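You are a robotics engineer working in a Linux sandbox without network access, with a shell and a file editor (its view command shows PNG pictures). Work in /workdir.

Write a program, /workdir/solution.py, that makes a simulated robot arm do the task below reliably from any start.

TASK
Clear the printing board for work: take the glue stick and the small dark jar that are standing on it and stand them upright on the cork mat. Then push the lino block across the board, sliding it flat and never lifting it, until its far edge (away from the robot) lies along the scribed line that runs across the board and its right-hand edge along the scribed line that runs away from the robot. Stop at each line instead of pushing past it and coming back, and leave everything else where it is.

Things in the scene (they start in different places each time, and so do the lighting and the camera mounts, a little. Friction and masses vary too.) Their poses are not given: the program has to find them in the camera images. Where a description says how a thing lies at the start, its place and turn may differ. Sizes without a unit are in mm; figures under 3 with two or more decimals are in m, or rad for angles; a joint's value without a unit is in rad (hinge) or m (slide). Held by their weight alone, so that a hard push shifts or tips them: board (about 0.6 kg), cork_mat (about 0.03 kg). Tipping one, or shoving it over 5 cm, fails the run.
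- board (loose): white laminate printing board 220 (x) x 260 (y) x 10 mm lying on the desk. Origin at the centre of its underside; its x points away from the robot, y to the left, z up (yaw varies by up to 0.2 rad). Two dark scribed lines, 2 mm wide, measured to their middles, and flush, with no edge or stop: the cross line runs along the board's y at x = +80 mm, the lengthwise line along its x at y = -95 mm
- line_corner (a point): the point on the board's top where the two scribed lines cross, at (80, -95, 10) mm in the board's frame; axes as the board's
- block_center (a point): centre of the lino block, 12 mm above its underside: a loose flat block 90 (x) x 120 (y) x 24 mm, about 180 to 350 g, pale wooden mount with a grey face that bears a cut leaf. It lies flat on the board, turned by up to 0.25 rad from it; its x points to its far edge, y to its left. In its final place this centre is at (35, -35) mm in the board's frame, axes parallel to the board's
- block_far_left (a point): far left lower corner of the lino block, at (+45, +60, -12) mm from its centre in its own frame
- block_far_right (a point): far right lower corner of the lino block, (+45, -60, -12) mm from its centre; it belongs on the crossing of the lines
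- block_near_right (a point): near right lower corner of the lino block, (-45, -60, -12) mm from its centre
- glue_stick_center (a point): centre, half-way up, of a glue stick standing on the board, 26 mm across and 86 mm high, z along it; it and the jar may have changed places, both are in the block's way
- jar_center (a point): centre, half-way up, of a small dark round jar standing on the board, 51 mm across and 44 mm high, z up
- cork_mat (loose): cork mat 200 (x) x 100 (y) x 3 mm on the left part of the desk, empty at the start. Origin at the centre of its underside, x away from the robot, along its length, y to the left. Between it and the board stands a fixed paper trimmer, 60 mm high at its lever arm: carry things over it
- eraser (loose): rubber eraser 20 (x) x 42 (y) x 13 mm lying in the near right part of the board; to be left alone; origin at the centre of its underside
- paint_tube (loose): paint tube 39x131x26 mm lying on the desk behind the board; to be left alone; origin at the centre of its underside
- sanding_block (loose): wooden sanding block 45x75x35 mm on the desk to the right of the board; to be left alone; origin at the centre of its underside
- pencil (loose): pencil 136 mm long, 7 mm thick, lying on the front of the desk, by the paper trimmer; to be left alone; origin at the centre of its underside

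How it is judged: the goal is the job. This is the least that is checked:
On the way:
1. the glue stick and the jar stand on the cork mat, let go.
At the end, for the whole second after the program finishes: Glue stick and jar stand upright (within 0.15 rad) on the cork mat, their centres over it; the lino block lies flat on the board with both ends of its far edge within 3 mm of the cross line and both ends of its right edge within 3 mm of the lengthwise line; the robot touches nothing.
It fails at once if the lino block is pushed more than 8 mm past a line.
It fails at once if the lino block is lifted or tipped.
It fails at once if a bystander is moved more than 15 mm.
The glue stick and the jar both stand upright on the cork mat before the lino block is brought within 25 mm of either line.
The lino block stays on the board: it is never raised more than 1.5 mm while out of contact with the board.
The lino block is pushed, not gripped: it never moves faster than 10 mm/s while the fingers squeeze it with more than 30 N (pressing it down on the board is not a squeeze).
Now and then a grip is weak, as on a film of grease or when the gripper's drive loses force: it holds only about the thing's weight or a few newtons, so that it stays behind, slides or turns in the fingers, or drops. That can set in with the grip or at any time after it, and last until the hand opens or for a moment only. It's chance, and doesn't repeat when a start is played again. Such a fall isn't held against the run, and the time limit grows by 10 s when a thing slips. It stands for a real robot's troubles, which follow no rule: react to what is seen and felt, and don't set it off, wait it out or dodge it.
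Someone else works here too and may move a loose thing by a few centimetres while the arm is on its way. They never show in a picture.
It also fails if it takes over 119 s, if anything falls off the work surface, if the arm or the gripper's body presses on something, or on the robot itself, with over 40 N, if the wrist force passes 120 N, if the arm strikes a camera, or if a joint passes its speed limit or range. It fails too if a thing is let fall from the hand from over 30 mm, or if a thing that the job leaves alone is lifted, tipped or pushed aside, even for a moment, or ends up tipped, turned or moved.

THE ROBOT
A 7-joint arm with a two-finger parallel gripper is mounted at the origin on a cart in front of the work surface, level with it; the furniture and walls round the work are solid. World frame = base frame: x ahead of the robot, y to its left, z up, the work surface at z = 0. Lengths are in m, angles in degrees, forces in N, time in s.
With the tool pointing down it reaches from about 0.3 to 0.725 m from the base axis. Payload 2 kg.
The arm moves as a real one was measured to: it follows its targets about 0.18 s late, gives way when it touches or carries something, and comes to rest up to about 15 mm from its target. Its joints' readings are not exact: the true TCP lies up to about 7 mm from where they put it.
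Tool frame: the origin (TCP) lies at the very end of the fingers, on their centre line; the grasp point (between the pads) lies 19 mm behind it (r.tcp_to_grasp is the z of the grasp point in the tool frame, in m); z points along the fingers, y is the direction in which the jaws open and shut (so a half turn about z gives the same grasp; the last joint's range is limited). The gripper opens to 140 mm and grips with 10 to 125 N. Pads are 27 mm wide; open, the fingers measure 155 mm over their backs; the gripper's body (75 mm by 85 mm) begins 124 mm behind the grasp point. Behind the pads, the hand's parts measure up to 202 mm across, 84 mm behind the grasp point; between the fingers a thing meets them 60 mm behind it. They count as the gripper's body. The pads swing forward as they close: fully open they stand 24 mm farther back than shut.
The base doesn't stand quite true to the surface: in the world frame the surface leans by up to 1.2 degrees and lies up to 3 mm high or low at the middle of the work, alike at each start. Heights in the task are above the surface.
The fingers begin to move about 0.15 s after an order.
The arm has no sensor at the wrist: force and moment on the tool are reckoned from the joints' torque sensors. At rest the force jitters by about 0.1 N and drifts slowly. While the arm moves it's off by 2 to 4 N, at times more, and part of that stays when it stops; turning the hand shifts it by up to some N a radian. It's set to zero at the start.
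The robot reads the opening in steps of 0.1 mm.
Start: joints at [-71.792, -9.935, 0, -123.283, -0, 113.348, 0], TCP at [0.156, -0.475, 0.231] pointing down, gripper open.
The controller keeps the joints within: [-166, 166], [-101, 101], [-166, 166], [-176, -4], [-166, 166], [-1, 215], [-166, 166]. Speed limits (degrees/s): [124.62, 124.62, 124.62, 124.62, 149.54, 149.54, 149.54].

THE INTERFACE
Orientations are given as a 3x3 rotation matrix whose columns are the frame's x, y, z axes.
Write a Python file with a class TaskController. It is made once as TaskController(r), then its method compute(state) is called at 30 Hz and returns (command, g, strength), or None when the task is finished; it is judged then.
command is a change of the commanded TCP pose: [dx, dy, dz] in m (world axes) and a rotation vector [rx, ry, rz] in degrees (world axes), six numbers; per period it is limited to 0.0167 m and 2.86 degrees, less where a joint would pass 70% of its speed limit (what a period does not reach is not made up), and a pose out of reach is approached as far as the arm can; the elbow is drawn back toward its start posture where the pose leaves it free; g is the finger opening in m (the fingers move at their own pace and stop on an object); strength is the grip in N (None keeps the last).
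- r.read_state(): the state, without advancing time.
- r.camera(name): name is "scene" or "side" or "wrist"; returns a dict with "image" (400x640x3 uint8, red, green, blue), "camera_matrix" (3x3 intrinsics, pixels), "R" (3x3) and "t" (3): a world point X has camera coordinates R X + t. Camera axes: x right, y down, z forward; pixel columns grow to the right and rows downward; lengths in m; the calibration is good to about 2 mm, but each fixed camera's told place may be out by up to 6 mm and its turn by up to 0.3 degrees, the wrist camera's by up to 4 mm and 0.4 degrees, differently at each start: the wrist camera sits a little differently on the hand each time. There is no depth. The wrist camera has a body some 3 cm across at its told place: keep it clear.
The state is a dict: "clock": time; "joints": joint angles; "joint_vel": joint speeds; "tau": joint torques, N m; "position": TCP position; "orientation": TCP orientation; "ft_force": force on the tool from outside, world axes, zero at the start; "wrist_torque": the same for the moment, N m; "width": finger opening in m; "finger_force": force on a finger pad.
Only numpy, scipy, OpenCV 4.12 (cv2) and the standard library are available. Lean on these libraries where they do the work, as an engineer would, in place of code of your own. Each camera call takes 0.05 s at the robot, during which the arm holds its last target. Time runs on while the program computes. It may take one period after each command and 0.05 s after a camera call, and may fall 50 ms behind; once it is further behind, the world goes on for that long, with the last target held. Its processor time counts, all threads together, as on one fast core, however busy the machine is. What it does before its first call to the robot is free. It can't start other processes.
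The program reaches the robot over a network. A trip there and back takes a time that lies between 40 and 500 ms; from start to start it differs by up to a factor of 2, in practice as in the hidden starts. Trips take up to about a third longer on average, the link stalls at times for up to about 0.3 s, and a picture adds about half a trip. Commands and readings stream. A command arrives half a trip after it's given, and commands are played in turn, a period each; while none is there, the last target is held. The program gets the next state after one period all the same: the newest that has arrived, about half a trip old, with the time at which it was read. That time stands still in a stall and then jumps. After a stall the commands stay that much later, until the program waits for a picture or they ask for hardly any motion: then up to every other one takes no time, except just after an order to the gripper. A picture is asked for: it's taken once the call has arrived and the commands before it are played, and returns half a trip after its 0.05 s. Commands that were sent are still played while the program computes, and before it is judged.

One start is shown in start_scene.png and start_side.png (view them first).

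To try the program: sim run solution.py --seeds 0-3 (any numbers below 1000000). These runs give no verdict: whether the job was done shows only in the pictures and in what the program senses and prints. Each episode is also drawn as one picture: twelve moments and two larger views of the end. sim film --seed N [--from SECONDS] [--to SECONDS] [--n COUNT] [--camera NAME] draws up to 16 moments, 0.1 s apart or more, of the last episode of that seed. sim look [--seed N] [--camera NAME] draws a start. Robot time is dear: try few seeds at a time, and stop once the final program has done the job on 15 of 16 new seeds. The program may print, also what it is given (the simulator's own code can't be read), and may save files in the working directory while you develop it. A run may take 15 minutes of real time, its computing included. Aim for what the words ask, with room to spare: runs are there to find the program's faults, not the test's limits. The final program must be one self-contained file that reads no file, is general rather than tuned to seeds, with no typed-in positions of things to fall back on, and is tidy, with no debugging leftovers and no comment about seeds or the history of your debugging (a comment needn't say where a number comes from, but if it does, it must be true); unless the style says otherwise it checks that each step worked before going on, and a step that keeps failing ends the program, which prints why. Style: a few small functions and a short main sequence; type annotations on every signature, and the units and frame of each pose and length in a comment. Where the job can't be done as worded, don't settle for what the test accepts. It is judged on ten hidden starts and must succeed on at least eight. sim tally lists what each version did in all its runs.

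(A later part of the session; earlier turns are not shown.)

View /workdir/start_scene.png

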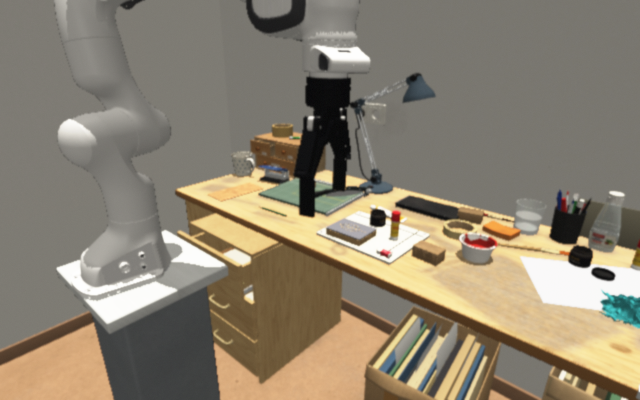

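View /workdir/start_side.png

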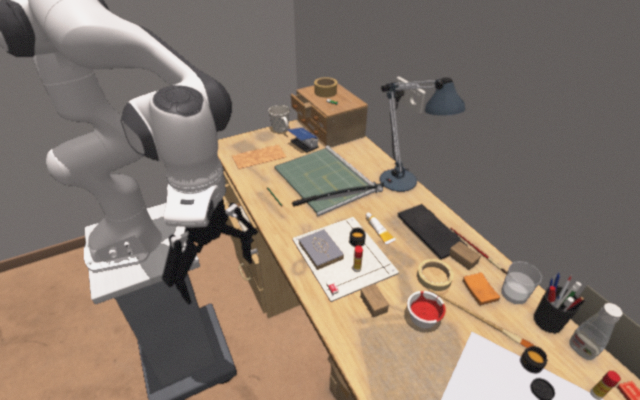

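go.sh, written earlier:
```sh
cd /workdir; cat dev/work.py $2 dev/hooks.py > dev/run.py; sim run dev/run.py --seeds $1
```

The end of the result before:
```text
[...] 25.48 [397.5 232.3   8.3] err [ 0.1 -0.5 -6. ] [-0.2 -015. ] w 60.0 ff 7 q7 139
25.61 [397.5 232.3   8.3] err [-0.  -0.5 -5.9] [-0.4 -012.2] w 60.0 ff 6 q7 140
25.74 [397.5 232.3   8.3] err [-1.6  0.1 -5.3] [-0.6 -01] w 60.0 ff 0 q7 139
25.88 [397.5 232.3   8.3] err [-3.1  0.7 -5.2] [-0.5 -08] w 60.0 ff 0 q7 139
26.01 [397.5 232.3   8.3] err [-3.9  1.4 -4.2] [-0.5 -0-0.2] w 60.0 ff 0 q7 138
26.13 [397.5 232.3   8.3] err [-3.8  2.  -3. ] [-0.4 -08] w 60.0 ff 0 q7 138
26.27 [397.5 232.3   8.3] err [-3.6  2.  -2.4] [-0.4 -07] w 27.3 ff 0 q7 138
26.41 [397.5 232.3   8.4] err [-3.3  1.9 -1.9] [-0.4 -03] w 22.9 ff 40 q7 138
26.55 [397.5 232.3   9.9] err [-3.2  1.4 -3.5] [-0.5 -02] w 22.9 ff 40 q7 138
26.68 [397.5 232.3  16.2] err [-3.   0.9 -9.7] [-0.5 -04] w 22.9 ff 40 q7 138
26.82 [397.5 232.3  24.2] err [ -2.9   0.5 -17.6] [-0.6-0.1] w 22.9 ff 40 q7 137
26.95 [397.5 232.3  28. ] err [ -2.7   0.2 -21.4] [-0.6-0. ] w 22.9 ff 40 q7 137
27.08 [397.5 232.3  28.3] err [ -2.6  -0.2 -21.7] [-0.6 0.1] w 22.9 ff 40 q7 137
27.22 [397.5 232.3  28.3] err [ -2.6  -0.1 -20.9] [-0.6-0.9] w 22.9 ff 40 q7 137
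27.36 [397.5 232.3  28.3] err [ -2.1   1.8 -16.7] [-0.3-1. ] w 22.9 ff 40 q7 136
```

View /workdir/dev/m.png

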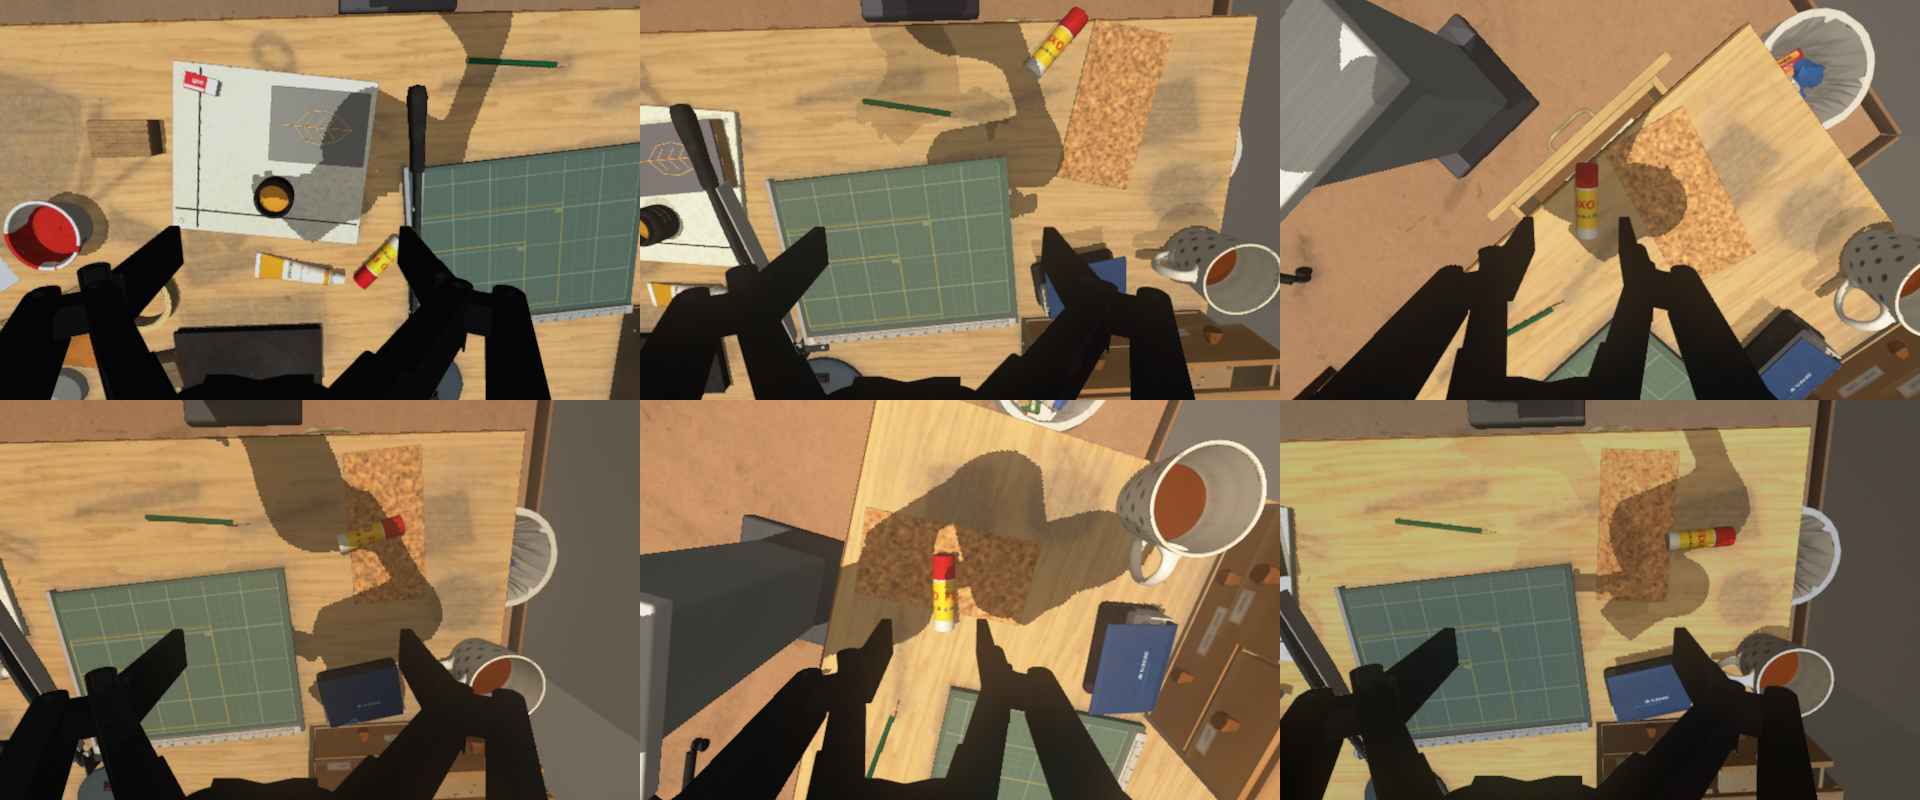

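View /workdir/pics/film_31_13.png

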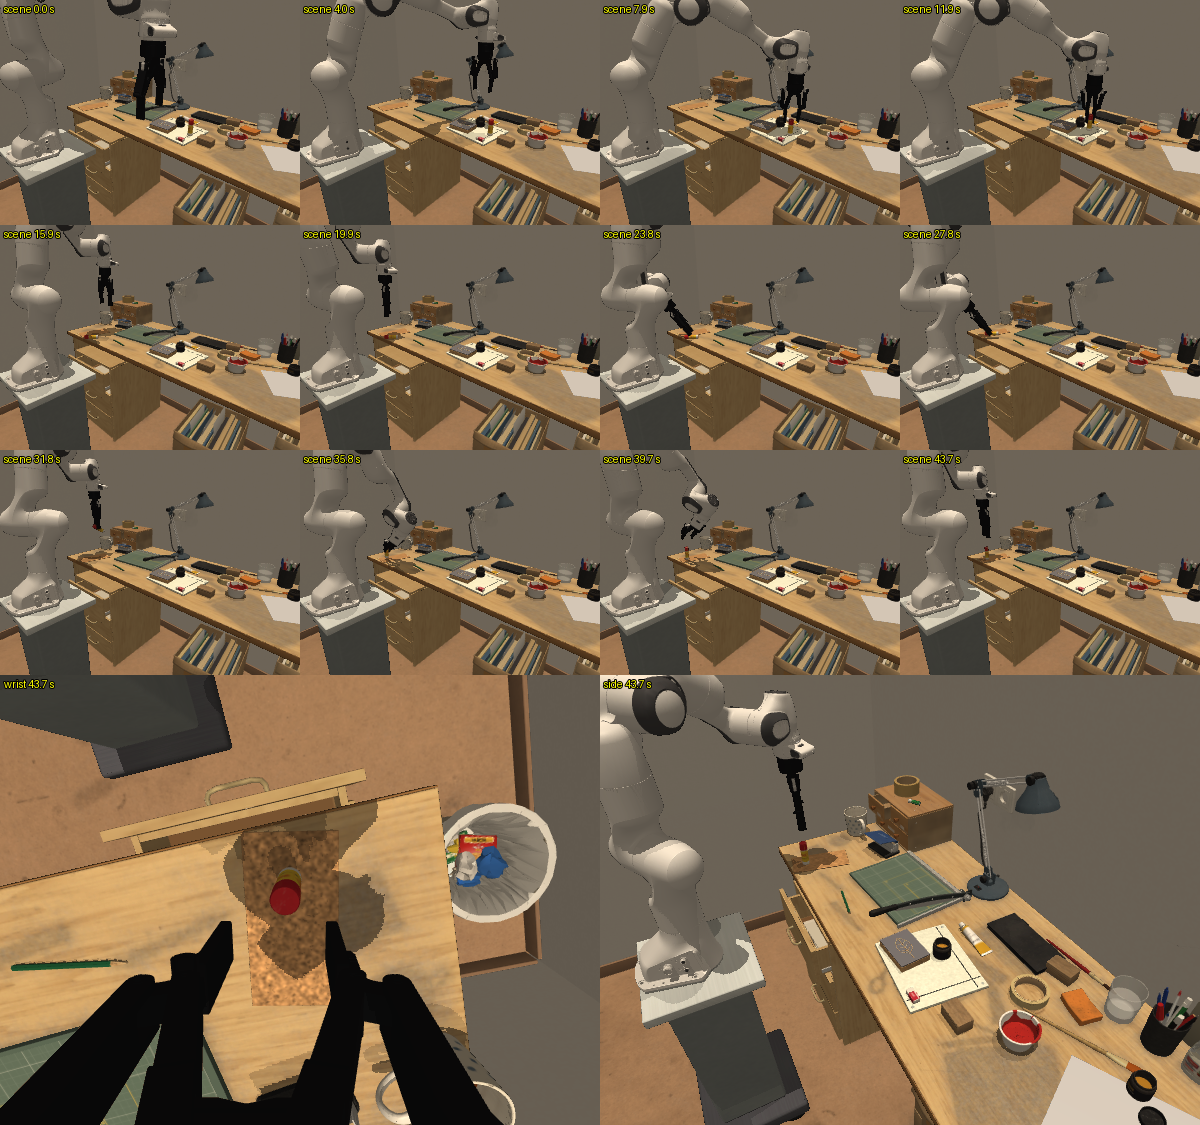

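```bash
cd /workdir; cat > dev/mk.sh <<'E'
grep -v '# DEV$' /workdir/dev/work.py > /workdir/solution.py
E
bash dev/mk.sh; wc solution.py; awk 'length>115' solution.py; sed -n '335,$p' solution.py
```

```text
  914  5872 45079 solution.py
    cover = cv2.fillConvexPoly(np.zeros(view.rgb.shape[:2], np.uint8), cv2.convexHull(corners.astype(np.int32)), 255)
    print(f"Done. Past the lines, in mm: far edge {np.round(far * 1e3, 1)}, right edge {np.round(right * 1e3, 1)}.")


# ---------------------------------------------------------------- the arm

PERIOD = 1 / 30
TOOL_DOWN = np.diag([1.0, -1.0, -1.0, 1.0])
TURN_SPEED = 1.35  # rad/s
TRAVEL_SPEED, LIFT_SPEED, NEAR_SPEED, PUSH_SPEED, TOUCH_SPEED = 0.40, 0.18, 0.07, 0.04, 0.015  # m/s
CLEAR_HEIGHT = 0.155  # clears the trimmer, whose raised handle was measured to reach about 0.13
FULLY_OPEN = 0.140
PAD_HALF_WIDTH = 0.0135
GRIP_FORCE = 40.0
BUMP_FORCE = 30.0

# Links of the arm (a, d, alpha; modified Denavit-Hartenberg) and the TCP's distance from the last.
LINKS = np.array([[0, 0.333, 0], [0, 0, -np.pi / 2], [0, 0.316, np.pi / 2], [0.0825, 0, np.pi / 2],
                  [-0.0825, 0.384, -np.pi / 2], [0, 0, np.pi / 2], [0.088, 0, np.pi / 2]])
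FLANGE_LENGTH, TOOL_LENGTH = 0.107, 0.351
# How the arm follows its command, fitted to a log of slow moves in free air.
JOINT_FRICTION = np.array([0.9, 1.4, 0.7, 1.18, 0.7, 0.43, 0.37])  # N m
JOINT_STIFFNESS = np.diag([40, 47, 50, 25, 25, 25, 4.5])  # N m/rad
FLANGE_STIFFNESS = np.diag([400, 400, 400, 14, 14, 14])  # N/m and N m/rad
LEAD_SHARE = 0.95  # of the friction that is made up for; more than all of it would make the arm hunt
REVERSAL = 0.0005  # rad of a joint's turning over which its friction is taken to build up
TRIM_RATE = 0.4  # 1/s


def jacobians(joints: Array) -> tuple[Array, Array]:
    """Jacobians (6x7, world axes) of the flange and of the TCP at joint angles."""
    frame, origins, axes = np.eye(4), [], []
    for (a, d, alpha), angle in zip(LINKS, joints):
        frame = frame @ moved(np.eye(4), [a, 0, 0, alpha, 0, 0]) @ moved(np.eye(4), [0, 0, d, 0, 0, angle])
        origins.append(frame[:3, 3])
        axes.append(frame[:3, 2])
    return tuple(np.c_[np.cross(axes, to_world(frame, [0, 0, length]) - origins), axes].T
                 for length in (FLANGE_LENGTH, TOOL_LENGTH))


def hand_pose(goal: Array) -> Array:
    """TCP pose for a goal [x, y, z, yaw, pitch].

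    The yaw is the heading of the tool's x; it is not wrapped, so it tells how far the last joint is
    wound. At pitch 0 the fingers point down; a positive pitch leans the wrist toward that heading.
    The wrist camera sits on the tool's -x side.
    """
    return pose_at(goal[:3], goal[3], goal[4]) @ TOOL_DOWN


class Arm:
    """Moves the hand along goals and trims away the offset at which the arm follows them."""

    def __init__(self, robot: Any) -> None:
        self.robot = robot
        self.state = robot.read_state()
        self.sent = self.pose()  # the commanded TCP pose
        self.goal = np.r_[self.sent[:3, 3], yaw_of(self.sent @ TOOL_DOWN), 0]
        self.trim = np.zeros(6)  # a change added to the goal, against any lasting offset
        self.sliding = np.zeros(7)  # the way each joint was last asked to turn, -1 to 1
        self.trimming = True  # off while pushing, when only what is seen may move the hand
        self.inching = False  # on for tiny strokes, which a change of the friction lead would swamp
        self.recent = deque([self.sent], maxlen=40)  # goal poses that the arm may still be following
        self.opening = FULLY_OPEN
        self.mount = np.linalg.inv(View(robot.camera("wrist")).camera) @ self.sent  # TCP, camera's frame

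    def pose(self) -> Array:
        """The measured TCP pose."""
        pose = pose_at(self.state["position"])
        pose[:3, :3] = self.state["orientation"]
        return pose

    def update_trim(self) -> None:
        """Add up the error between the hand and the nearest recent goal, while it moves slowly."""
        if np.abs(self.state["joint_vel"]).max() > 25:  # degrees/s
            self.trim *= 0.95
            return
        pose, recent = self.pose(), np.array(self.recent)
        distance = np.sum(((recent - pose) * [0.07, 0.07, 0.07, 1]) ** 2, axis=(1, 2))
        bound = np.repeat([0.02, 0.07], 3)
        error = np.clip(change_between(pose, recent[distance.argmin()]), -bound / 4, bound / 4)
        self.trim = np.clip(self.trim + TRIM_RATE * PERIOD * error, -bound, bound)

    def friction_lead(self, step: Array) -> Array:
        """By how much the command must lead for the joints to break free and follow a step."""
        flange, tool = jacobians(np.radians(self.state["joints"]))
        if not self.inching:
            turns = np.linalg.lstsq(np.delete(tool, 2, axis=1), step, rcond=None)[0]
            turns = np.insert(turns, 2, turns[0])  # the third joint is loaded as the first is
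            self.sliding = np.clip(self.sliding + turns / REVERSAL, -1, 1)
        stiffness = JOINT_STIFFNESS + flange.T @ FLANGE_STIFFNESS @ flange
        return LEAD_SHARE * tool @ np.linalg.solve(stiffness, JOINT_FRICTION * self.sliding)

    def command(self) -> Array:
        """The next command: [dx, dy, dz] in m and a rotation vector in degrees, world axes."""
        self.recent.append(hand_pose(self.goal))
        if self.trimming:
            self.update_trim()
        lead = self.friction_lead(change_between(self.recent[-2], self.recent[-1]))
        change = change_between(self.sent, moved(self.recent[-1], self.trim + lead))
        change /= max(1, np.linalg.norm(change[:3]) / 0.0165, np.linalg.norm(change[3:]) / 0.049)
        self.sent = moved(self.sent, change)
        return np.r_[change[:3], np.degrees(change[3:])]

    def wait(self, seconds: float) -> Steps:
        for _ in range(round(seconds / PERIOD)):
            yield self.command()

    def move(self, position: Array, yaw: Optional[float] = None, pitch: Optional[float] = None,
             speed: float = TRAVEL_SPEED, stop: Optional[Callable[[], bool]] = None) -> Steps:
        """Move the goal smoothly along a straight line. Returns True if stop() ended the move."""
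        start, force = self.goal, self.state["ft_force"]
        run = np.r_[position, start[3] if yaw is None else yaw, start[4] if pitch is None else pitch] - start
        seconds = max(np.linalg.norm(run[:3]) / speed, np.linalg.norm(run[3:]) / TURN_SPEED)
        pace = np.convolve(np.ones(int(seconds / PERIOD) + 1), np.hanning(10 + round(min(50 * speed, 12)))[1:-1])
        for share in np.cumsum(pace) / pace.sum():
            if stop and stop():
                return True
            if np.linalg.norm(self.state["ft_force"]) > np.linalg.norm(force) + BUMP_FORCE:
                raise StepFailed("the hand has run into something")
            self.goal = start + share * run
            yield self.command()
        return False

    def rise(self, height: float = CLEAR_HEIGHT) -> Steps:
        """Go straight up to a height, unless already there."""
        if height > self.goal[2] + 0.003:
            yield from self.move(np.r_[self.goal[:2], height], speed=LIFT_SPEED)

    def travel(self, position: Array, yaw: float, pitch: float = 0.0) -> Steps:
        """Go to a pose by a way that is clear of everything on the desk."""
        yield from self.rise()
        yield from self.move(np.r_[position[:2], max(position[2], CLEAR_HEIGHT)], yaw, pitch)
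        if position[2] < CLEAR_HEIGHT:
            yield from self.move(position, speed=LIFT_SPEED)

    def lower(self, position: Array, speed: float, limit: float, pitch: Optional[float] = None) -> Steps:
        """Go down to a position. Stays where the upward force has grown by limit and returns True."""
        before = self.state["ft_force"][2]

        def pressed() -> bool:
            return self.state["ft_force"][2] - before > limit

        touched = yield from self.move(position, None, pitch, speed, pressed)
        if touched:
            self.goal = np.r_[self.goal[:2], self.state["position"][2], self.goal[3:]]
        return touched

    def set_jaws(self, opening: float) -> Steps:
        """Order an opening and wait until the fingers have reached it or have closed on something."""
        closing, self.opening = opening < self.opening, opening
        for _ in range(50):
            yield self.command()
            if abs(self.state["width"] - opening) < 0.002 or closing and self.grips_firmly():
                break

    def grips_firmly(self) -> bool:
        return self.state["finger_force"] > GRIP_FORCE / 2

    def holds(self, item: Item) -> bool:
        """Whether the fingers stand about as far apart as an item is wide."""
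        return 0.7 < self.state["width"] / (2 * item.radius) < 1.2

    def look(self, pause: float = 0.3) -> Steps:
        """Let the arm come to rest; returns a wrist picture and the TCP pose at that moment."""
        yield from self.wait(pause)
        view = View(self.robot.camera("wrist"))
        return view, view.camera @ self.mount


# ---------------------------------------------------------------- keeping track of the desk

ATTEMPTS = 4
SURVEY_OFFSET = np.array([0.03, 0, 0.22])  # from a point to the TCP that looks down on it at yaw 0


@dataclass
class Desk:
    """The latest known poses of the things."""
    board: Array
    mat: Array
    block: Array  # in the board's frame
    items: dict[Item, Array]
    contact: float = PAD_HALF_WIDTH + 0.007  # from the TCP to a pushed face; shrinks to what is seen

    def stands_on_mat(self, item: Item) -> bool:
        pose = self.items[item]
        room = MAT_SIZE / 2 - abs(to_local(self.mat, pose[:3, 3]))
        return is_upright(pose) and room[:2].min() > item.radius


def first_look(robot: Any) -> Desk:
    """Rough poses from the side picture: the board anywhere within reach, the mat on the left half."""
    view, turns = View(robot.camera("side")), np.linspace(-0.2, 0.2, 5)
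    board = search(view, BOARD, pose_at([0.52, 0, 0]), (0.2, 0.6), 0.008, turns)
    mat = search(view, MAT, pose_at([0.52, 0.3, 0]), (0.2, 0.3), 0.006, turns)
    return Desk(board, mat, pose_at([0, 0, BOARD_SIZE[2]]), {})


def see_board(view: View, desk: Desk, reach: float) -> bool:
    """Update the board and the block, sought within +-reach; False if either is not seen."""
    block, _ = locate(view, BLOCK, desk.board @ pose_at(desk.block[:3, 3]), LEVEL, reach, 0.36)
    corners = view.project(to_world(block, box(BLOCK_SIZE + 0.008, [0, BLOCK_SIZE[2]])))
    cover = cv2.fillConvexPoly(np.zeros(view.rgb.shape[:2], np.uint8), cv2.convexHull(corners.astype(np.int32)), 255)
    board, match = snap(view, BOARD, desk.board, FREE, cover)
    if match < 0.75:
        found = locate(view, BOARD, desk.board, FREE, min(reach, 0.06), 0.18, cover)
        board, match = found if found[1] > match + 0.05 else (board, match)
    face = to_local(board, view.point_at(view.project(to_world(block, [0, 0, BLOCK_SIZE[2]])),
                                         to_world(board, desk.block[:3, 3])[2] + BLOCK_SIZE[2]))
    guess = board @ pose_at([*face[:2], BOARD_SIZE[2]], yaw_of(block) - yaw_of(board))
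    block, block_match = snap(view, BLOCK, guess, SLIDING)
    block = np.linalg.inv(board) @ block
    if match < 0.5 or block_match < 0.5:
        return False
    desk.board, desk.block = board, pose_at([*block[:2, 3], BOARD_SIZE[2]], yaw_of(block))
    return True


def see_mat(view: View, desk: Desk) -> bool:
    """Update the mat, and with it what stands on it; False if it is not seen."""
    mat, match = locate(view, MAT, desk.mat, LEVEL, 0.07, 0.3)
    if match < 0.55:
        return False
    for item in filter(desk.stands_on_mat, desk.items):
        desk.items[item] = mat @ np.linalg.inv(desk.mat) @ desk.items[item]
    desk.mat = mat
    return True


def survey_board(arm: Arm, desk: Desk, wanted: Sequence[Item] = ()) -> Steps:
    """Look at the board from above and find it, the block and the wanted items."""
    for attempt in range(ATTEMPTS):
        yield from arm.travel(desk.board[:3, 3] + SURVEY_OFFSET, -0.3 * attempt)
        view, _ = yield from arm.look()
        if see_board(view, desk, 0.1):
            top = to_world(desk.board, [0, 0, BOARD_SIZE[2]])
            found = {item: find_standing(view, item, top, 0.18) for item in wanted}
            if all(pose is not None for pose in found.values()):
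                desk.items.update(found)
                return
    raise StepFailed("the board, or one of the things on it, cannot be found")


def seek(arm: Arm, desk: Desk, item: Item) -> Steps:
    """Find an item that is not where it should be, looking around the place where it last was."""
    yield from arm.rise()
    arm.opening = FULLY_OPEN
    for offset in ([0, 0, 0], [0, 0.15, 0], [-0.1, 0, 0], [0, -0.15, 0], [0.1, 0, 0]):
        spot = np.r_[desk.items[item][:2, 3], desk.board[2, 3]] + offset
        yield from arm.travel(spot + SURVEY_OFFSET, 0)
        view, _ = yield from arm.look()
        pose = find_released(view, item, spot, 0.25)
        if pose is not None:
            desk.items[item] = pose
            return
    raise StepFailed(f"the {item.name} is lost, or lies so that it cannot be taken up again")


# ---------------------------------------------------------------- clearing the board

JAW_ROOM = 0.017  # between an open finger and the item
MAT_SLOTS = np.array([[-0.043, 0, MAT_SIZE[2]], [0.043, 0, MAT_SIZE[2]]])  # mat's frame
SLIP_SHIFT = 6.0  # px by which the mark of a held item may move in the wrist picture
FALLEN_PITCH = 0.6  # of the hand as it takes a lying item; the rest of a right angle stands it up


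def grasp_yaw(desk: Desk, item: Item) -> float:
    """The hand's yaw at which the open fingers have most room, preferring little turning."""
    fingers = np.array([[x, side * (item.radius + JAW_ROOM + depth), 0] for side in (-1, 1)
                        for x in (-PAD_HALF_WIDTH, 0, PAD_HALF_WIDTH) for depth in (0, 0.015)])

    def merit(yaw: float) -> float:
        points = to_world(pose_at(desk.items[item][:3, 3], yaw), fingers)
        beyond_block = abs(to_local(desk.board @ desk.block, points)) - BLOCK_SIZE / 2
        beyond_board = abs(to_local(desk.board, points)) - BOARD_SIZE / 2
        room = [0.02, beyond_block[:, :2].max(axis=1).min(), max(0.015 - beyond_board[:, :2].max(), 0)]
        room += [np.linalg.norm((points - pose[:3, 3])[:, :2], axis=1).min() - other.radius
                 for other, pose in desk.items.items() if other is not item]
        return min(room) - 0.005 * abs(yaw)

    return max(np.radians(np.arange(-100, 81, 10)), key=merit)


def straddle_standing(arm: Arm, desk: Desk, item: Item) -> Steps:
    """Bring the open fingers down on either side of a standing item; False if it is not there."""
    for _ in range(2 * ATTEMPTS):
        foot = desk.items[item][:3, 3]
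        above = np.linalg.norm(arm.goal[:2] - foot[:2]) < 0.012
        if not above:
            yield from arm.travel(foot + [0, 0, item.height + 0.03], grasp_yaw(desk, item))
        elif arm.goal[2] > foot[2] + item.height:
            yield from arm.move(foot + [0, 0, item.height + 0.02], speed=NEAR_SPEED)
            if (yield from arm.lower(foot + [0, 0, item.grip_height], NEAR_SPEED, 10)):
                return False
        view, hand = yield from arm.look(0.4)
        seen = find_standing(view, item, foot, 0.08)
        if seen is None:
            return False
        desk.items[item], miss = seen, np.r_[(seen - hand)[:2, 3], 0]
        if np.linalg.norm(seen[:3, 3] - foot) > 0.012:  # it has been moved, and the block may have too
            see_board(view, desk, 0.06)
        elif above:
            yield from arm.move(arm.goal[:3] + miss, speed=NEAR_SPEED)
            return True
    return False


def straddle_lying(arm: Arm, desk: Desk, item: Item) -> Steps:
    """Bring the open fingers down astride a lying item, leaning toward its top; False if not seen."""
    def grip_point() -> Array:
        return to_world(desk.items[item], [0, 0, item.height / 2])

    def attitude() -> tuple[float, float]:
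        turn = (yaw_of(desk.items[item]) + np.pi / 2) % (2 * np.pi) - np.pi / 2
        return (turn, FALLEN_PITCH) if turn < np.pi / 2 else (turn - np.pi, -FALLEN_PITCH)

    yield from arm.travel(np.r_[grip_point()[:2], CLEAR_HEIGHT], attitude()[0])
    view, _ = yield from arm.look()
    seen = find_released(view, item, grip_point() - [0, 0, item.radius], 0.1)
    if seen is None or is_upright(seen):
        return False
    desk.items[item] = seen
    yield from arm.travel(np.r_[grip_point()[:2], CLEAR_HEIGHT], *attitude())
    if (yield from arm.lower(grip_point() + [0, 0, item.radius + 0.015], NEAR_SPEED, 10)):
        return False
    yield from arm.wait(0.5)
    yield from arm.lower(grip_point() - [0, 0, item.radius + 0.025], 2 * TOUCH_SPEED, 5)
    yield from arm.move(arm.goal[:3] + [0, 0, 0.006], speed=NEAR_SPEED)
    return True


def has_slipped(view: View, hand: Array, item: Item, held: Array) -> bool:
    """Whether an item has slid down from held (tool frame), which moves its mark up in the picture."""
    shifts = marks(view, item) - view.project(to_world(hand @ held, [0, 0, item.mark_height]))
    return not np.any((np.linalg.norm(shifts, axis=1) < 3 * SLIP_SHIFT) & (shifts[:, 1] > -SLIP_SHIFT))


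def pick_up(arm: Arm, desk: Desk, item: Item) -> Steps:
    """Grip the straddled item and lift it clear. Returns its pose in the tool frame, or None."""
    def weak() -> bool:
        return not (arm.holds(item) and arm.grips_firmly())

    yield from arm.set_jaws(0)
    yield from arm.wait(0.1)
    start, standing = arm.goal[:3], is_upright(desk.items[item])
    held = np.linalg.inv(arm.pose()) @ desk.items[item]
    held[1, 3] = 0  # the jaws have centred it
    if not (yield from arm.move(start + [0, 0, 0.02], speed=NEAR_SPEED, stop=weak)):
        view, hand = yield from arm.look()
        if not (standing and has_slipped(view, hand, item, held)):
            top = np.r_[start[:2], CLEAR_HEIGHT + np.linalg.norm(held[:3, 3])]
            if not (yield from arm.move(top, speed=LIFT_SPEED, stop=weak)):
                return held
    print(f"The grip on the {item.name} is poor: letting go to try again.")
    if arm.holds(item):
        yield from arm.lower(start - [0, 0, 0.002], NEAR_SPEED, 5)
        yield from arm.wait(0.5)
    yield from arm.set_jaws(2 * (item.radius + JAW_ROOM))
    return None


def set_down(arm: Arm, desk: Desk, item: Item, held: Array, speed: float) -> Steps:
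    """Stand an item at held (tool frame) on the free part of the mat, let go and rise."""
    others = [pose[:3, 3] for other, pose in desk.items.items() if other is not item]
    slot = max(MAT_SLOTS, key=lambda slot: min(0.2, *np.linalg.norm(to_world(desk.mat, slot) - others, axis=1)))
    pitch = -np.arctan2(held[0, 2], -held[2, 2])  # stands the item upright
    leaning = abs(pitch) > 0.3
    yaw = yaw_of(desk.mat) - leaning * np.sign(pitch) * np.pi / 2  # a hand that leans, leans to the right

    def standing() -> Array:
        return to_world(desk.mat, slot) - hand_pose(np.r_[slot, yaw, pitch])[:3, :3] @ held[:3, 3]

    yield from arm.move(np.r_[standing()[:2], arm.goal[2]], yaw, pitch, LIFT_SPEED)
    if not (yield from arm.lower(standing() + [0, 0, 0.016], speed, 8)):
        view, _ = yield from arm.look(0.2)
        if not leaning and see_mat(view, desk) and np.linalg.norm(standing()[:2] - arm.goal[:2]) > 0.008:
            yield from arm.move(np.r_[standing()[:2], arm.goal[2]], speed=NEAR_SPEED)
        touched = yield from arm.lower(np.r_[arm.goal[:2], standing()[2] - 0.02], TOUCH_SPEED, 4)
    yield from arm.wait(0.2)
    yield from arm.set_jaws(2 * (item.radius + JAW_ROOM))
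    desk.items[item] = pose_at(to_world(desk.mat, slot))
    yield from arm.rise()
    if leaning:
        yield from arm.travel(arm.goal[:3], yaw_of(desk.mat))


def carry_to_mat(arm: Arm, desk: Desk, item: Item, held: Array) -> Steps:
    """Carry an item at held (tool frame) over the trimmer and stand it on the mat; False if it drops."""
    lookout = np.r_[to_world(desk.mat, MAT_SLOTS[1])[:2], arm.goal[2]]
    yield from arm.move(lookout, yaw_of(desk.mat), 0, stop=lambda: not arm.holds(item))
    desk.items[item] = pose_at(arm.state["position"])
    view, hand = yield from arm.look()
    if not arm.holds(item):
        print(f"The {item.name} has dropped from the hand.")
        return False
    if not see_mat(view, desk):
        raise StepFailed("the cork mat cannot be found")
    yield from set_down(arm, desk, item, held, NEAR_SPEED if has_slipped(view, hand, item, held) else LIFT_SPEED)
    return True


def check_mat(arm: Arm, desk: Desk) -> Steps:
    """Look again at the mat and at the items believed to stand on it."""
    placed = [item for item in desk.items if desk.stands_on_mat(item)]
    view, _ = yield from arm.look(0.1)
    see_mat(view, desk)
    for item in placed:
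        seen = find_released(view, item, desk.items[item][:3, 3], 0.06)
        if seen is None:
            yield from seek(arm, desk, item)
        else:
            desk.items[item] = seen


def transfer(arm: Arm, desk: Desk, item: Item) -> Steps:
    """One try at taking an item to the mat; afterwards the desk tells where it is."""
    arm.opening = 2 * (item.radius + JAW_ROOM)
    straddle = straddle_standing if is_upright(desk.items[item]) else straddle_lying
    if not (yield from straddle(arm, desk, item)):
        yield from seek(arm, desk, item)
    elif (held := (yield from pick_up(arm, desk, item))) is not None:
        if not (yield from carry_to_mat(arm, desk, item, held)):
            yield from seek(arm, desk, item)
    if desk.stands_on_mat(item):
        yield from check_mat(arm, desk)


def clear_board(arm: Arm, desk: Desk) -> Steps:
    """Stand the items on the mat, the tall one first so that it is out of the hand's way."""
    tries = dict.fromkeys((GLUE, JAR), 0)
    while item := next((item for item in tries if not desk.stands_on_mat(item)), None):
        tries[item] += 1
        if tries[item] > ATTEMPTS:
            raise StepFailed(f"the {item.name} could not be stood on the mat")
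        yield from transfer(arm, desk, item)


# ---------------------------------------------------------------- pushing the block

FORWARD, RIGHTWARD = 0.0, -np.pi / 2  # headings of the two pushes in the board's frame
PUSH_HEIGHT = 0.009  # of the TCP above the board; the spread finger tips stand a little higher
STEERING = 0.45  # sideways per forward travel at which the block still follows the two fingers
LEAN = 0.26  # of the hand, away from the trimmer's handle, while it is at the board's left edge
LEAN_BEYOND = 0.072  # the block is this far left of its place then
NUDGE = 0.025  # how far the leaning hand pushes before it starts afresh, upright
FINE = 0.006  # the last part of a push, done in tiny strokes
ON_LINE = 0.0007  # a push ends this near to its line
ACCEPTED = 0.002  # largest distance of a corner of the block from its line at the end


def push_frame(desk: Desk, heading: float) -> tuple[Array, Array]:
    """A frame at the block's final place with x along the push, and the block's origin in that frame."""
    frame = pose_at(BLOCK_GOAL, heading)
    return desk.board @ frame, to_local(frame, desk.block[:3, 3])


def half_depth(heading: float) -> float:
    """From the block's centre to the face that a push acts on."""
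    return BLOCK_SIZE[0 if heading == FORWARD else 1] / 2


def get_behind(arm: Arm, desk: Desk, heading: float) -> Steps:
    """Lower the spread fingers just behind the block, with the camera ahead of them, above it."""
    def start() -> tuple[Array, float, float]:
        frame, centre = push_frame(desk, heading)
        rear = to_local(frame, to_world(desk.board @ desk.block, BLOCK.corners))[:, 0].min()
        yaw = yaw_of(desk.board) + heading + (-np.pi if heading == FORWARD else np.pi)
        lean = LEAN if heading == RIGHTWARD and centre[0] < -LEAN_BEYOND else 0
        face = centre[1] - half_depth(heading) * yaw_of(desk.block)
        return to_world(frame, [rear - PAD_HALF_WIDTH - 0.014, face, PUSH_HEIGHT]), yaw, -lean

    def above(position: Array, yaw: float, pitch: float, distance: float) -> Array:
        return to_world(pose_at(position, yaw, pitch), [0, 0, distance])

    arm.opening = 0.55 * BLOCK_SIZE[1 if heading == FORWARD else 0]
    for _ in range(ATTEMPTS):
        planned, yaw, pitch = start()
        yield from arm.travel(above(planned, yaw, pitch, CLEAR_HEIGHT - 0.015), yaw)
        view, _ = yield from arm.look()
        if not see_board(view, desk, 0.06):
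            yield from survey_board(arm, desk)
            continue
        position, yaw, pitch = start()
        if np.linalg.norm(position - planned) < 0.02:
            yield from arm.move(above(position, yaw, pitch, 0.05), yaw, pitch, LIFT_SPEED)
            yield from arm.wait(0.3)
            if not (yield from arm.lower(position, NEAR_SPEED, 8)):
                return
    raise StepFailed("the fingers cannot be brought down behind the block")


def plan_stroke(centre: Array, skew: float, heading: float) -> tuple[float, float]:
    """How far to move the block along and across the push, from its origin in the push frame."""
    stroke = -centre[0] * (0.78 if centre[0] < -FINE else 0.9)
    if abs(skew) > 0.05:  # a short stroke first squares it against the two fingers
        stroke = min(stroke, 0.012 + 0.08 * abs(skew))
    # Edging to the right on the way forward makes room for the hand beside the trimmer.
    across = -max(centre[1] - FINE, 0) if heading == FORWARD else -centre[1]
    if abs(skew) > 0.05 and across * skew < 0:  # steering that way would keep it skew
        across = 0
    return stroke, float(np.clip(across, -STEERING * stroke, STEERING * stroke))


def push(arm: Arm, desk: Desk, heading: float) -> Steps:
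    """Push the block up to a line in ever shorter strokes, measuring what is left after each."""
    yield from get_behind(arm, desk, heading)
    arm.trimming, leaning = False, abs(arm.goal[4]) > LEAN / 2
    for _ in range(1 if leaning else 9):
        view, hand = yield from arm.look(0.7)
        if not see_board(view, desk, 0.04):
            break
        frame, centre = push_frame(desk, heading)
        fingers, skew = to_local(frame, hand[:3, 3]), yaw_of(desk.block)
        distance = centre[0] - half_depth(heading) - fingers[0]
        if centre[0] > -ON_LINE or abs(fingers[1] - centre[1]) > 0.02 or distance < 0.005:
            break
        desk.contact = min(desk.contact, distance)
        gap = max(distance - desk.contact - 0.001, 0)
        stroke, across = (NUDGE, 0) if leaning else plan_stroke(centre, skew, heading)
        turn = -skew if gap == 0 and abs(skew) < 0.05 else 0
        arm.inching = gap == 0 and centre[0] > -FINE
        shift = frame[:3, :3] @ [gap + stroke, across - turn * half_depth(heading), 0]
        yield from arm.move(arm.goal[:3] + shift, arm.goal[3] + turn, speed=PUSH_SPEED)
        desk.block = pose_at(to_world(pose_at(BLOCK_GOAL, heading), centre + [stroke, across, 0]))
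    arm.inching = False
    yield from arm.move(arm.goal[:3] - 0.009 * push_frame(desk, heading)[0][:3, 0], speed=PUSH_SPEED / 2)
    yield from arm.move(to_world(hand_pose(arm.goal), [0, 0, -0.07]), speed=LIFT_SPEED)
    arm.trimming = True


def overshoots(desk: Desk) -> tuple[Array, Array]:
    """How far past its line each end of the block's far edge, and of its right edge, lies."""
    far_left, _, near_right, far_right = to_world(desk.block, box(BLOCK_SIZE, [0])) - LINE_CORNER
    return np.array([far_left[0], far_right[0]]), -np.array([near_right[1], far_right[1]])


def align_block(arm: Arm, desk: Desk) -> Steps:
    """Push the block to the cross line, then to the lengthwise line, until it is seen on both."""
    for _ in range(ATTEMPTS + 2):
        far, right = overshoots(desk)
        if max(abs(far).max(), abs(right).max()) < ACCEPTED:
            return
        if far.mean() < -ON_LINE - 0.1 * abs(right.mean()):  # less is made up on the way to the right
            yield from push(arm, desk, FORWARD)
        elif right.mean() < -ON_LINE:
            yield from push(arm, desk, RIGHTWARD)
        else:
            break
        view, _ = yield from arm.look(0.2)
        if not see_board(view, desk, 0.06):
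            yield from survey_board(arm, desk)
    raise StepFailed("the block's edges could not be brought onto the lines")


# ---------------------------------------------------------------- the job

def job(arm: Arm) -> Steps:
    desk = first_look(arm.robot)
    yield from survey_board(arm, desk, (GLUE, JAR))
    yield from clear_board(arm, desk)
    yield from align_block(arm, desk)
    far, right = overshoots(desk)
    print(f"Done. Past the lines, in mm: far edge {np.round(far * 1e3, 1)}, right edge {np.round(right * 1e3, 1)}.")


class TaskController:
    """Plays the job, one command per call."""

    def __init__(self, r: Any) -> None:
        self.arm = Arm(r)
        self.steps = job(self.arm)

    def compute(self, state: dict) -> Optional[tuple[Array, float, float]]:
        self.arm.state = state
        try:
            return next(self.steps), self.arm.opening, GRIP_FORCE
        except StopIteration:
            return None
        except StepFailed as failure:
            print(f"Stopped: {failure}.")
            return None
```

```bash
cd /workdir; python3 - <<'E'
s=open('dev/work.py').read()
def rep(a,b):
    global s
    assert s.count(a)==1,(s.count(a),a)
    s=s.replace(a,b)
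def between(a,b,new):
    global s
    i=s.index(a);j=s.index(b,i);s=s[:i]+new+s[j:]
rep("LEAD_SHARE = 0.95  # of the friction that is made up for; more than all of it would make the arm hunt","LEAD_SHARE = 0.95  # of the friction that is made up for, so that the lead alone moves no joint")
rep('''        pace = np.convolve(np.ones(int(seconds / PERIOD) + 1), np.hanning(10 + round(min(50 * speed, 12)))[1:-1])
''','''        ramp = np.hanning(10 + round(min(50 * speed, 12)))[1:-1]
        pace = np.convolve(np.ones(int(seconds / PERIOD) + 1), ramp)
''')
between("    def rise(","    def travel",'''    def rise(self) -> Steps:
        """Go straight up to the clear height, unless already there."""
        if self.goal[2] < CLEAR_HEIGHT - 0.003:
            yield from self.move(np.r_[self.goal[:2], CLEAR_HEIGHT], speed=LIFT_SPEED)

''')
between("    def lower(","    def set_jaws",'''    def lower(self, position: Array, speed: float, limit: float, load: Optional[Item] = None) -> Steps:
        """Go down to a position. Halts and returns True if the upward force grows by limit or the load drops."""
        before = self.state["ft_force"][2]

        def halt() -> bool:
            return self.state["ft_force"][2] - before > limit or (load is not None and not self.holds(load))

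        halted = yield from self.move(position, speed=speed, stop=halt)
        if halted:
            self.goal = np.r_[self.goal[:2], self.state["position"][2], self.goal[3:]]
        return halted

''')
rep("or closing and self.grips_firmly():","or (closing and self.grips_firmly()):")
between("def see_board","def see_mat",'''def flat_on(board: Array, block: Array) -> Array:
    """The block's pose in the board's frame, laid flat on the board."""
    local = np.linalg.inv(board) @ block
    return pose_at([*local[:2, 3], BOARD_SIZE[2]], yaw_of(local))


def cover_of(view: View, block: Array) -> Array:
    """A mask of the pixels at which the block hides the board, with a margin."""
    corners = view.project(to_world(block, box(BLOCK_SIZE + 0.008, [0, BLOCK_SIZE[2]])))
    mask = np.zeros(view.rgb.shape[:2], np.uint8)
    return cv2.fillConvexPoly(mask, cv2.convexHull(corners.astype(np.int32)), 255)


def see_board(view: View, desk: Desk, reach: float) -> bool:
    """Update the board and the block, sought within +-reach; False if either is not seen."""
    block, _ = locate(view, BLOCK, desk.board @ pose_at(desk.block[:3, 3]), LEVEL, reach, 0.36)
    cover = cover_of(view, block)
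    board, match = snap(view, BOARD, desk.board, FREE, cover)
    if match < 0.75:
        found = locate(view, BOARD, desk.board, FREE, min(reach, 0.06), 0.18, cover)
        board, match = found if found[1] > match + 0.05 else (board, match)
    block, block_match = snap(view, BLOCK, board @ flat_on(board, block), SLIDING)
    print("   board", dev_pose(board), round(match, 2), "block", dev_pose(flat_on(board, block))[[0, 1, 5]], round(block_match, 2))  # DEV
    if match < 0.5 or block_match < 0.5:
        return False
    desk.board, desk.block = board, flat_on(board, block)
    return True


''')
between("def pick_up","def set_down",'''def pick_up(arm: Arm, desk: Desk, item: Item) -> Steps:
    """Grip the straddled item and lift it clear. Returns its pose in the tool frame, or None."""
    def weak() -> bool:
        return not (arm.holds(item) and arm.grips_firmly())

    yield from arm.set_jaws(0)
    yield from arm.wait(0.1)
    start, standing = arm.goal[:3], is_upright(desk.items[item])
    held = np.linalg.inv(arm.pose()) @ desk.items[item]
    held[1, 3] = 0  # the jaws have centred it
    print("   grip", arm.state["width"], arm.state["finger_force"], arm.state["clock"])  # DEV
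    if not (yield from arm.move(start + [0, 0, 0.02], speed=NEAR_SPEED, stop=weak)):
        view, hand = yield from arm.look()
        if not (standing and has_slipped(view, hand, item, held)):
            top = np.r_[start[:2], CLEAR_HEIGHT + np.linalg.norm(held[:3, 3])]
            if not (yield from arm.move(top, speed=LIFT_SPEED, stop=weak)):
                return held
    print(f"The grip on the {item.name} is poor: letting go to try again.")
    yield from arm.lower(start - [0, 0, 0.002], NEAR_SPEED, 5, item)
    yield from arm.wait(0.5)
    lost = not arm.holds(item)
    yield from arm.set_jaws(2 * (item.radius + JAW_ROOM))
    if lost:
        yield from seek(arm, desk, item)
    return None


''')
rep("[0, 0, 0.016], speed, 8)","[0, 0, 0.016], speed, 8, item)")
rep('''        touched = yield from arm.lower(np.r_[arm.goal[:2], standing()[2] - 0.02], TOUCH_SPEED, 4)
        print("   touched", touched,''','''        yield from arm.lower(np.r_[arm.goal[:2], standing()[2] - 0.02], TOUCH_SPEED, 4, item)
        print("   touched",''')
rep('''    desk.items[item] = pose_at(arm.state["position"])
    view''','''    last_held = arm.state["position"]
    view''')
rep('''from the hand.")
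''','''from the hand.")
        desk.items[item] = pose_at(last_held)
''')
rep('''    yield from set_down(arm, desk, item, held, NEAR_SPEED if has_slipped(view, hand, item, held) else LIFT_SPEED)
''','''    secure = arm.grips_firmly() and not has_slipped(view, hand, item, held)
    yield from set_down(arm, desk, item, held, LIFT_SPEED if secure else NEAR_SPEED)
''')
rep("gap = max(distance - desk.contact - 0.001, 0)","gap = 0.85 * max(distance - desk.contact - 0.001, 0)  # too little rather than too much")
rep('''    far, right = overshoots(desk)
    print(f"Done. Past the lines, in mm: far edge {np.round(far * 1e3, 1)}, right edge {np.round(right * 1e3, 1)}.")''','''    far, right = np.round(np.multiply(overshoots(desk), 1000), 1)
    print(f"Done. The far edge is seen {far} mm past its line, the right edge {right} mm.")''')
rep("SURVEY_OFFSET = np.array([0.03, 0, 0.22])  # from","SURVEY_OFFSET = np.array([0.03, 0, 0.22])  # world axes, from")
open('dev/work.py','w').write(s)
E
cat > dev/d2.py <<'E'

LEAN_BEYOND=0.05
_al=align_block
def align_block(arm,desk):
    global BLOCK_GOAL
    keep=BLOCK_GOAL.copy(); BLOCK_GOAL=keep-[.004,0,0]
    yield from push(arm,desk,FORWARD)
    yield from push(arm,desk,RIGHTWARD)
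    yield from push(arm,desk,RIGHTWARD)
    BLOCK_GOAL=keep
    view,_=yield from arm.look(.2); see_board(view,desk,.06)
    yield from _al(arm,desk)
E
bash dev/mk.sh; awk 'length>115' solution.py; bash dev/go.sh 5 dev/d2.py | sed 's/q7.*//'
```

```text
seed 5: ran (107.91 s, 0.88 s of it while the program computed)
  peaks (forces smoothed over 0.04 s; joint_speed as a share of its limit): {'wrist_N': 5.82, 'joint_speed': 0.5}
  printed:
       board [ 551.7 -343.     4.1   -0.2   -1.4   -3.9] 0.95 block [-59.   61.9  -7.7] 0.88
       standing glue stick [ 535.  -421.3   14.1] 1.0
       standing jar [ 607.1 -307.7   14.1] 1.0
       standing glue stick [ 531.5 -421.4   14.1] 1.0
       miss [  0.2  -7.4 112.3]
       standing glue stick [ 531.  -421.3   14.1] 1.0
       miss [ 1.  -1.9 36.8]
       grip 0.024650000000000002 38.91947248761085 9.9083
       shift [[1.6, 1.6]]
       mat [543.5 274.8  -0.3   0.    0.   -9.6] 0.61
       shift [[1.4, 1.4]]
       mat [484.6 284.2  -2.6   0.    0.   -9.5] 0.8
       touched [ 1.7 -3.8  1. ] 21.3583
       mat [484.2 286.6  -0.8   0.    0.   -9.7] 0.81
       standing glue stick [445.4 288.7  -5. ] 1.0
       body 0.96875
       standing jar [ 607.3 -308.6   14.1] 1.0
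       miss [-7.5  7.7 66.9]
       standing jar [ 606.8 -308.5   14.1] 1.0
       miss [-3.   3.4 15.3]
       grip 0.04669 39.980477232456906 31.375
       shift [[1.5, 0.6]]
       mat [485.3 284.6  -1.    0.    0.   -9.7] 0.74
       shift [[-19.0, -45.1], [-30.4, -33.2], [1.3, 0.7]]
       mat [485.  283.3  -1.7   0.    0.   -9.5] 0.83
       touched [ 2.6 -4.5 -0.3] 41.3167
       mat [485.1 284.5  -1.6   0.    0.   -9.6] 0.89
       standing glue stick [443.9 286.7  -2. ] 1.0
       body 0.9230769230769231
       standing jar [530.5 277.   -3.4] 1.0
       board [ 559.2 -342.     4.9   -0.1   -1.3   -4. ] 0.88 block [-59.1  62.3  -7.6] 0.8
       board [ 558.5 -343.4    4.8    0.4   -1.1   -4.2] 0.66 block [-59.8  62.7  -7.4] 0.73
      push t=50.8 left 90.8 side 97.7 skew -7.43 dist 32.6 fingers [-168.4  107.2    4.3] 
       board [ 558.7 -344.1    4.6    0.3   -1.    -4.3] 0.9 block [-45.7  62.9  -0. ] 0.71
      push t=53.2 left 76.7 side 97.9 skew -0.02 dist 17.0 fingers [-138.8   98.2    7.1] 
       board [ 557.6 -345.1    3.6   -0.2   -1.3   -4. ] 0.93 block [15.4 38.4  0.1] 0.82
      push t=56.3 left 15.6 side 73.4 skew 0.07 dist 16.8 fingers [-77.4  73.3   9. ] 
       board [ 557.5 -345.3    3.5   -0.2   -1.4   -3.9] 0.9 block [27.6 32.5 -0.5] 0.84
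      push t=58.0 left 3.4 side 67.5 skew -0.47 dist 16.8 fingers [-65.3  67.8   9.3] 
       board [ 557.5 -345.4    3.4   -0.2   -1.4   -3.9] 0.89 block [31.1 31.8 -0.4] 0.87
      push t=59.6 left -0.1 side 66.8 skew -0.44 dist 16.8 fingers [-61.7  67.    9.3] 
       board [ 555.1 -347.4    3.4   -0.3   -1.5   -3.9] 0.96 block [31.2 31.4 -0.2] 0.85
       board [ 554.4 -347.6    1.6   -0.4   -1.9   -4.1] 0.66 block [31.6 31.4 -0.3] 0.77
      push t=70.6 left 66.4 side 0.6 skew -0.26 dist 30.7 fingers [-157.1    4.9    7.9] 
       board [ 555.5 -347.4    3.8   -0.4   -1.8   -3.9] 0.98 block [30.6  0.4 -0.4] 0.82
       board [ 554.1 -347.5    3.1   -0.5   -1.7   -3.9] 0.76 block [30.7  0.8 -0.6] 0.74
      push t=79.7 left 35.8 side -0.3 skew -0.63 dist 24.3 fingers [-120.2    0.2    6.8] 
       board [ 553.4 -347.9    3.2   -0.5   -1.5   -3.9] 0.8 block [ 30.7 -22.7   0. ] 0.76
      push t=82.0 left 12.3 side -0.3 skew 0.05 dist 16.2 fingers [-88.5  -0.4   9.7] 
       board [ 553.1 -347.9    3.2   -0.5   -1.6   -3.9] 0.76 block [ 31.2 -32.5   0. ] 0.78
      push t=83.7 left 2.5 side 0.2 skew 0.05 dist 16.2 fingers [-78.8   0.1   9.7] 
       board [ 553.1 -347.9    3.2   -0.5   -1.5   -3.9] 0.76 block [ 31.3 -34.    0. ] 0.78
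      push t=85.1 left 1.0 side 0.3 skew 0.05 dist 16.2 fingers [-77.2   0.2   9.7] 
       board [ 553.1 -347.9    3.2   -0.5   -1.5   -3.9] 0.74 block [ 31.2 -34.8   0. ] 0.78
      push t=86.7 left 0.2 side 0.2 skew 0.05 dist 16.2 fingers [-76.4   0.1   9.7] 
       board [ 554.  -347.9    3.4   -0.5   -1.6   -3.9] 0.78 block [ 31.2 -34.8   0.3] 0.84
    errors [-4.1 -3.5] [ 0.1 -0.4] 89.0167
       board [ 556.9 -345.3    4.    -0.6   -1.4   -3.9] 0.95 block [ 30.7 -35.    0.1] 0.86
       board [ 555.8 -345.2    3.3   -0.6   -1.3   -3.9] 0.85 block [ 30.8 -35.    0. ] 0.93
      push t=98.5 left 4.2 side -0.0 skew 0.03 dist 24.3 fingers [-73.5   3.7   5.6] 
       board [ 555.9 -345.4    3.2   -0.6   -1.3   -3.9] 0.83 block [ 31.4 -35.1  -0.5] 0.9
      push t=100.4 left 3.6 side -0.1 skew -0.52 dist 17.0 fingers [-65.6   5.2   9.1] 
       board [ 555.9 -345.4    3.2   -0.6   -1.3   -3.9] 0.82 block [ 34.1 -35.3  -0.4] 0.89
      push t=101.9 left 0.9 side -0.3 skew -0.41 dist 16.7 fingers [-62.6   4.8   9.2] 
       board [ 555.9 -345.3    3.2   -0.7   -1.3   -3.9] 0.82 block [ 34.9 -35.6  -0.1] 0.84
      push t=103.6 left 0.1 side -0.6 skew -0.13 dist 16.8 fingers [-61.9   4.4   9.1] 
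       board [ 556.2 -345.2    3.4   -0.6   -1.3   -3.9] 0.87 block [ 34.9 -35.4  -0.2] 0.82
    errors [ 0.1 -0.4] [0.2 0.5] 105.8583
    Done. The far edge is seen [ 0.1 -0.4] mm past its line, the right edge [0.2 0.5] mm.
    rec /workdir/dev/rec/236619434.pkl 105.8583
seed 5 drawn, picture: /workdir/pics/film_32_5.png
1 run
```

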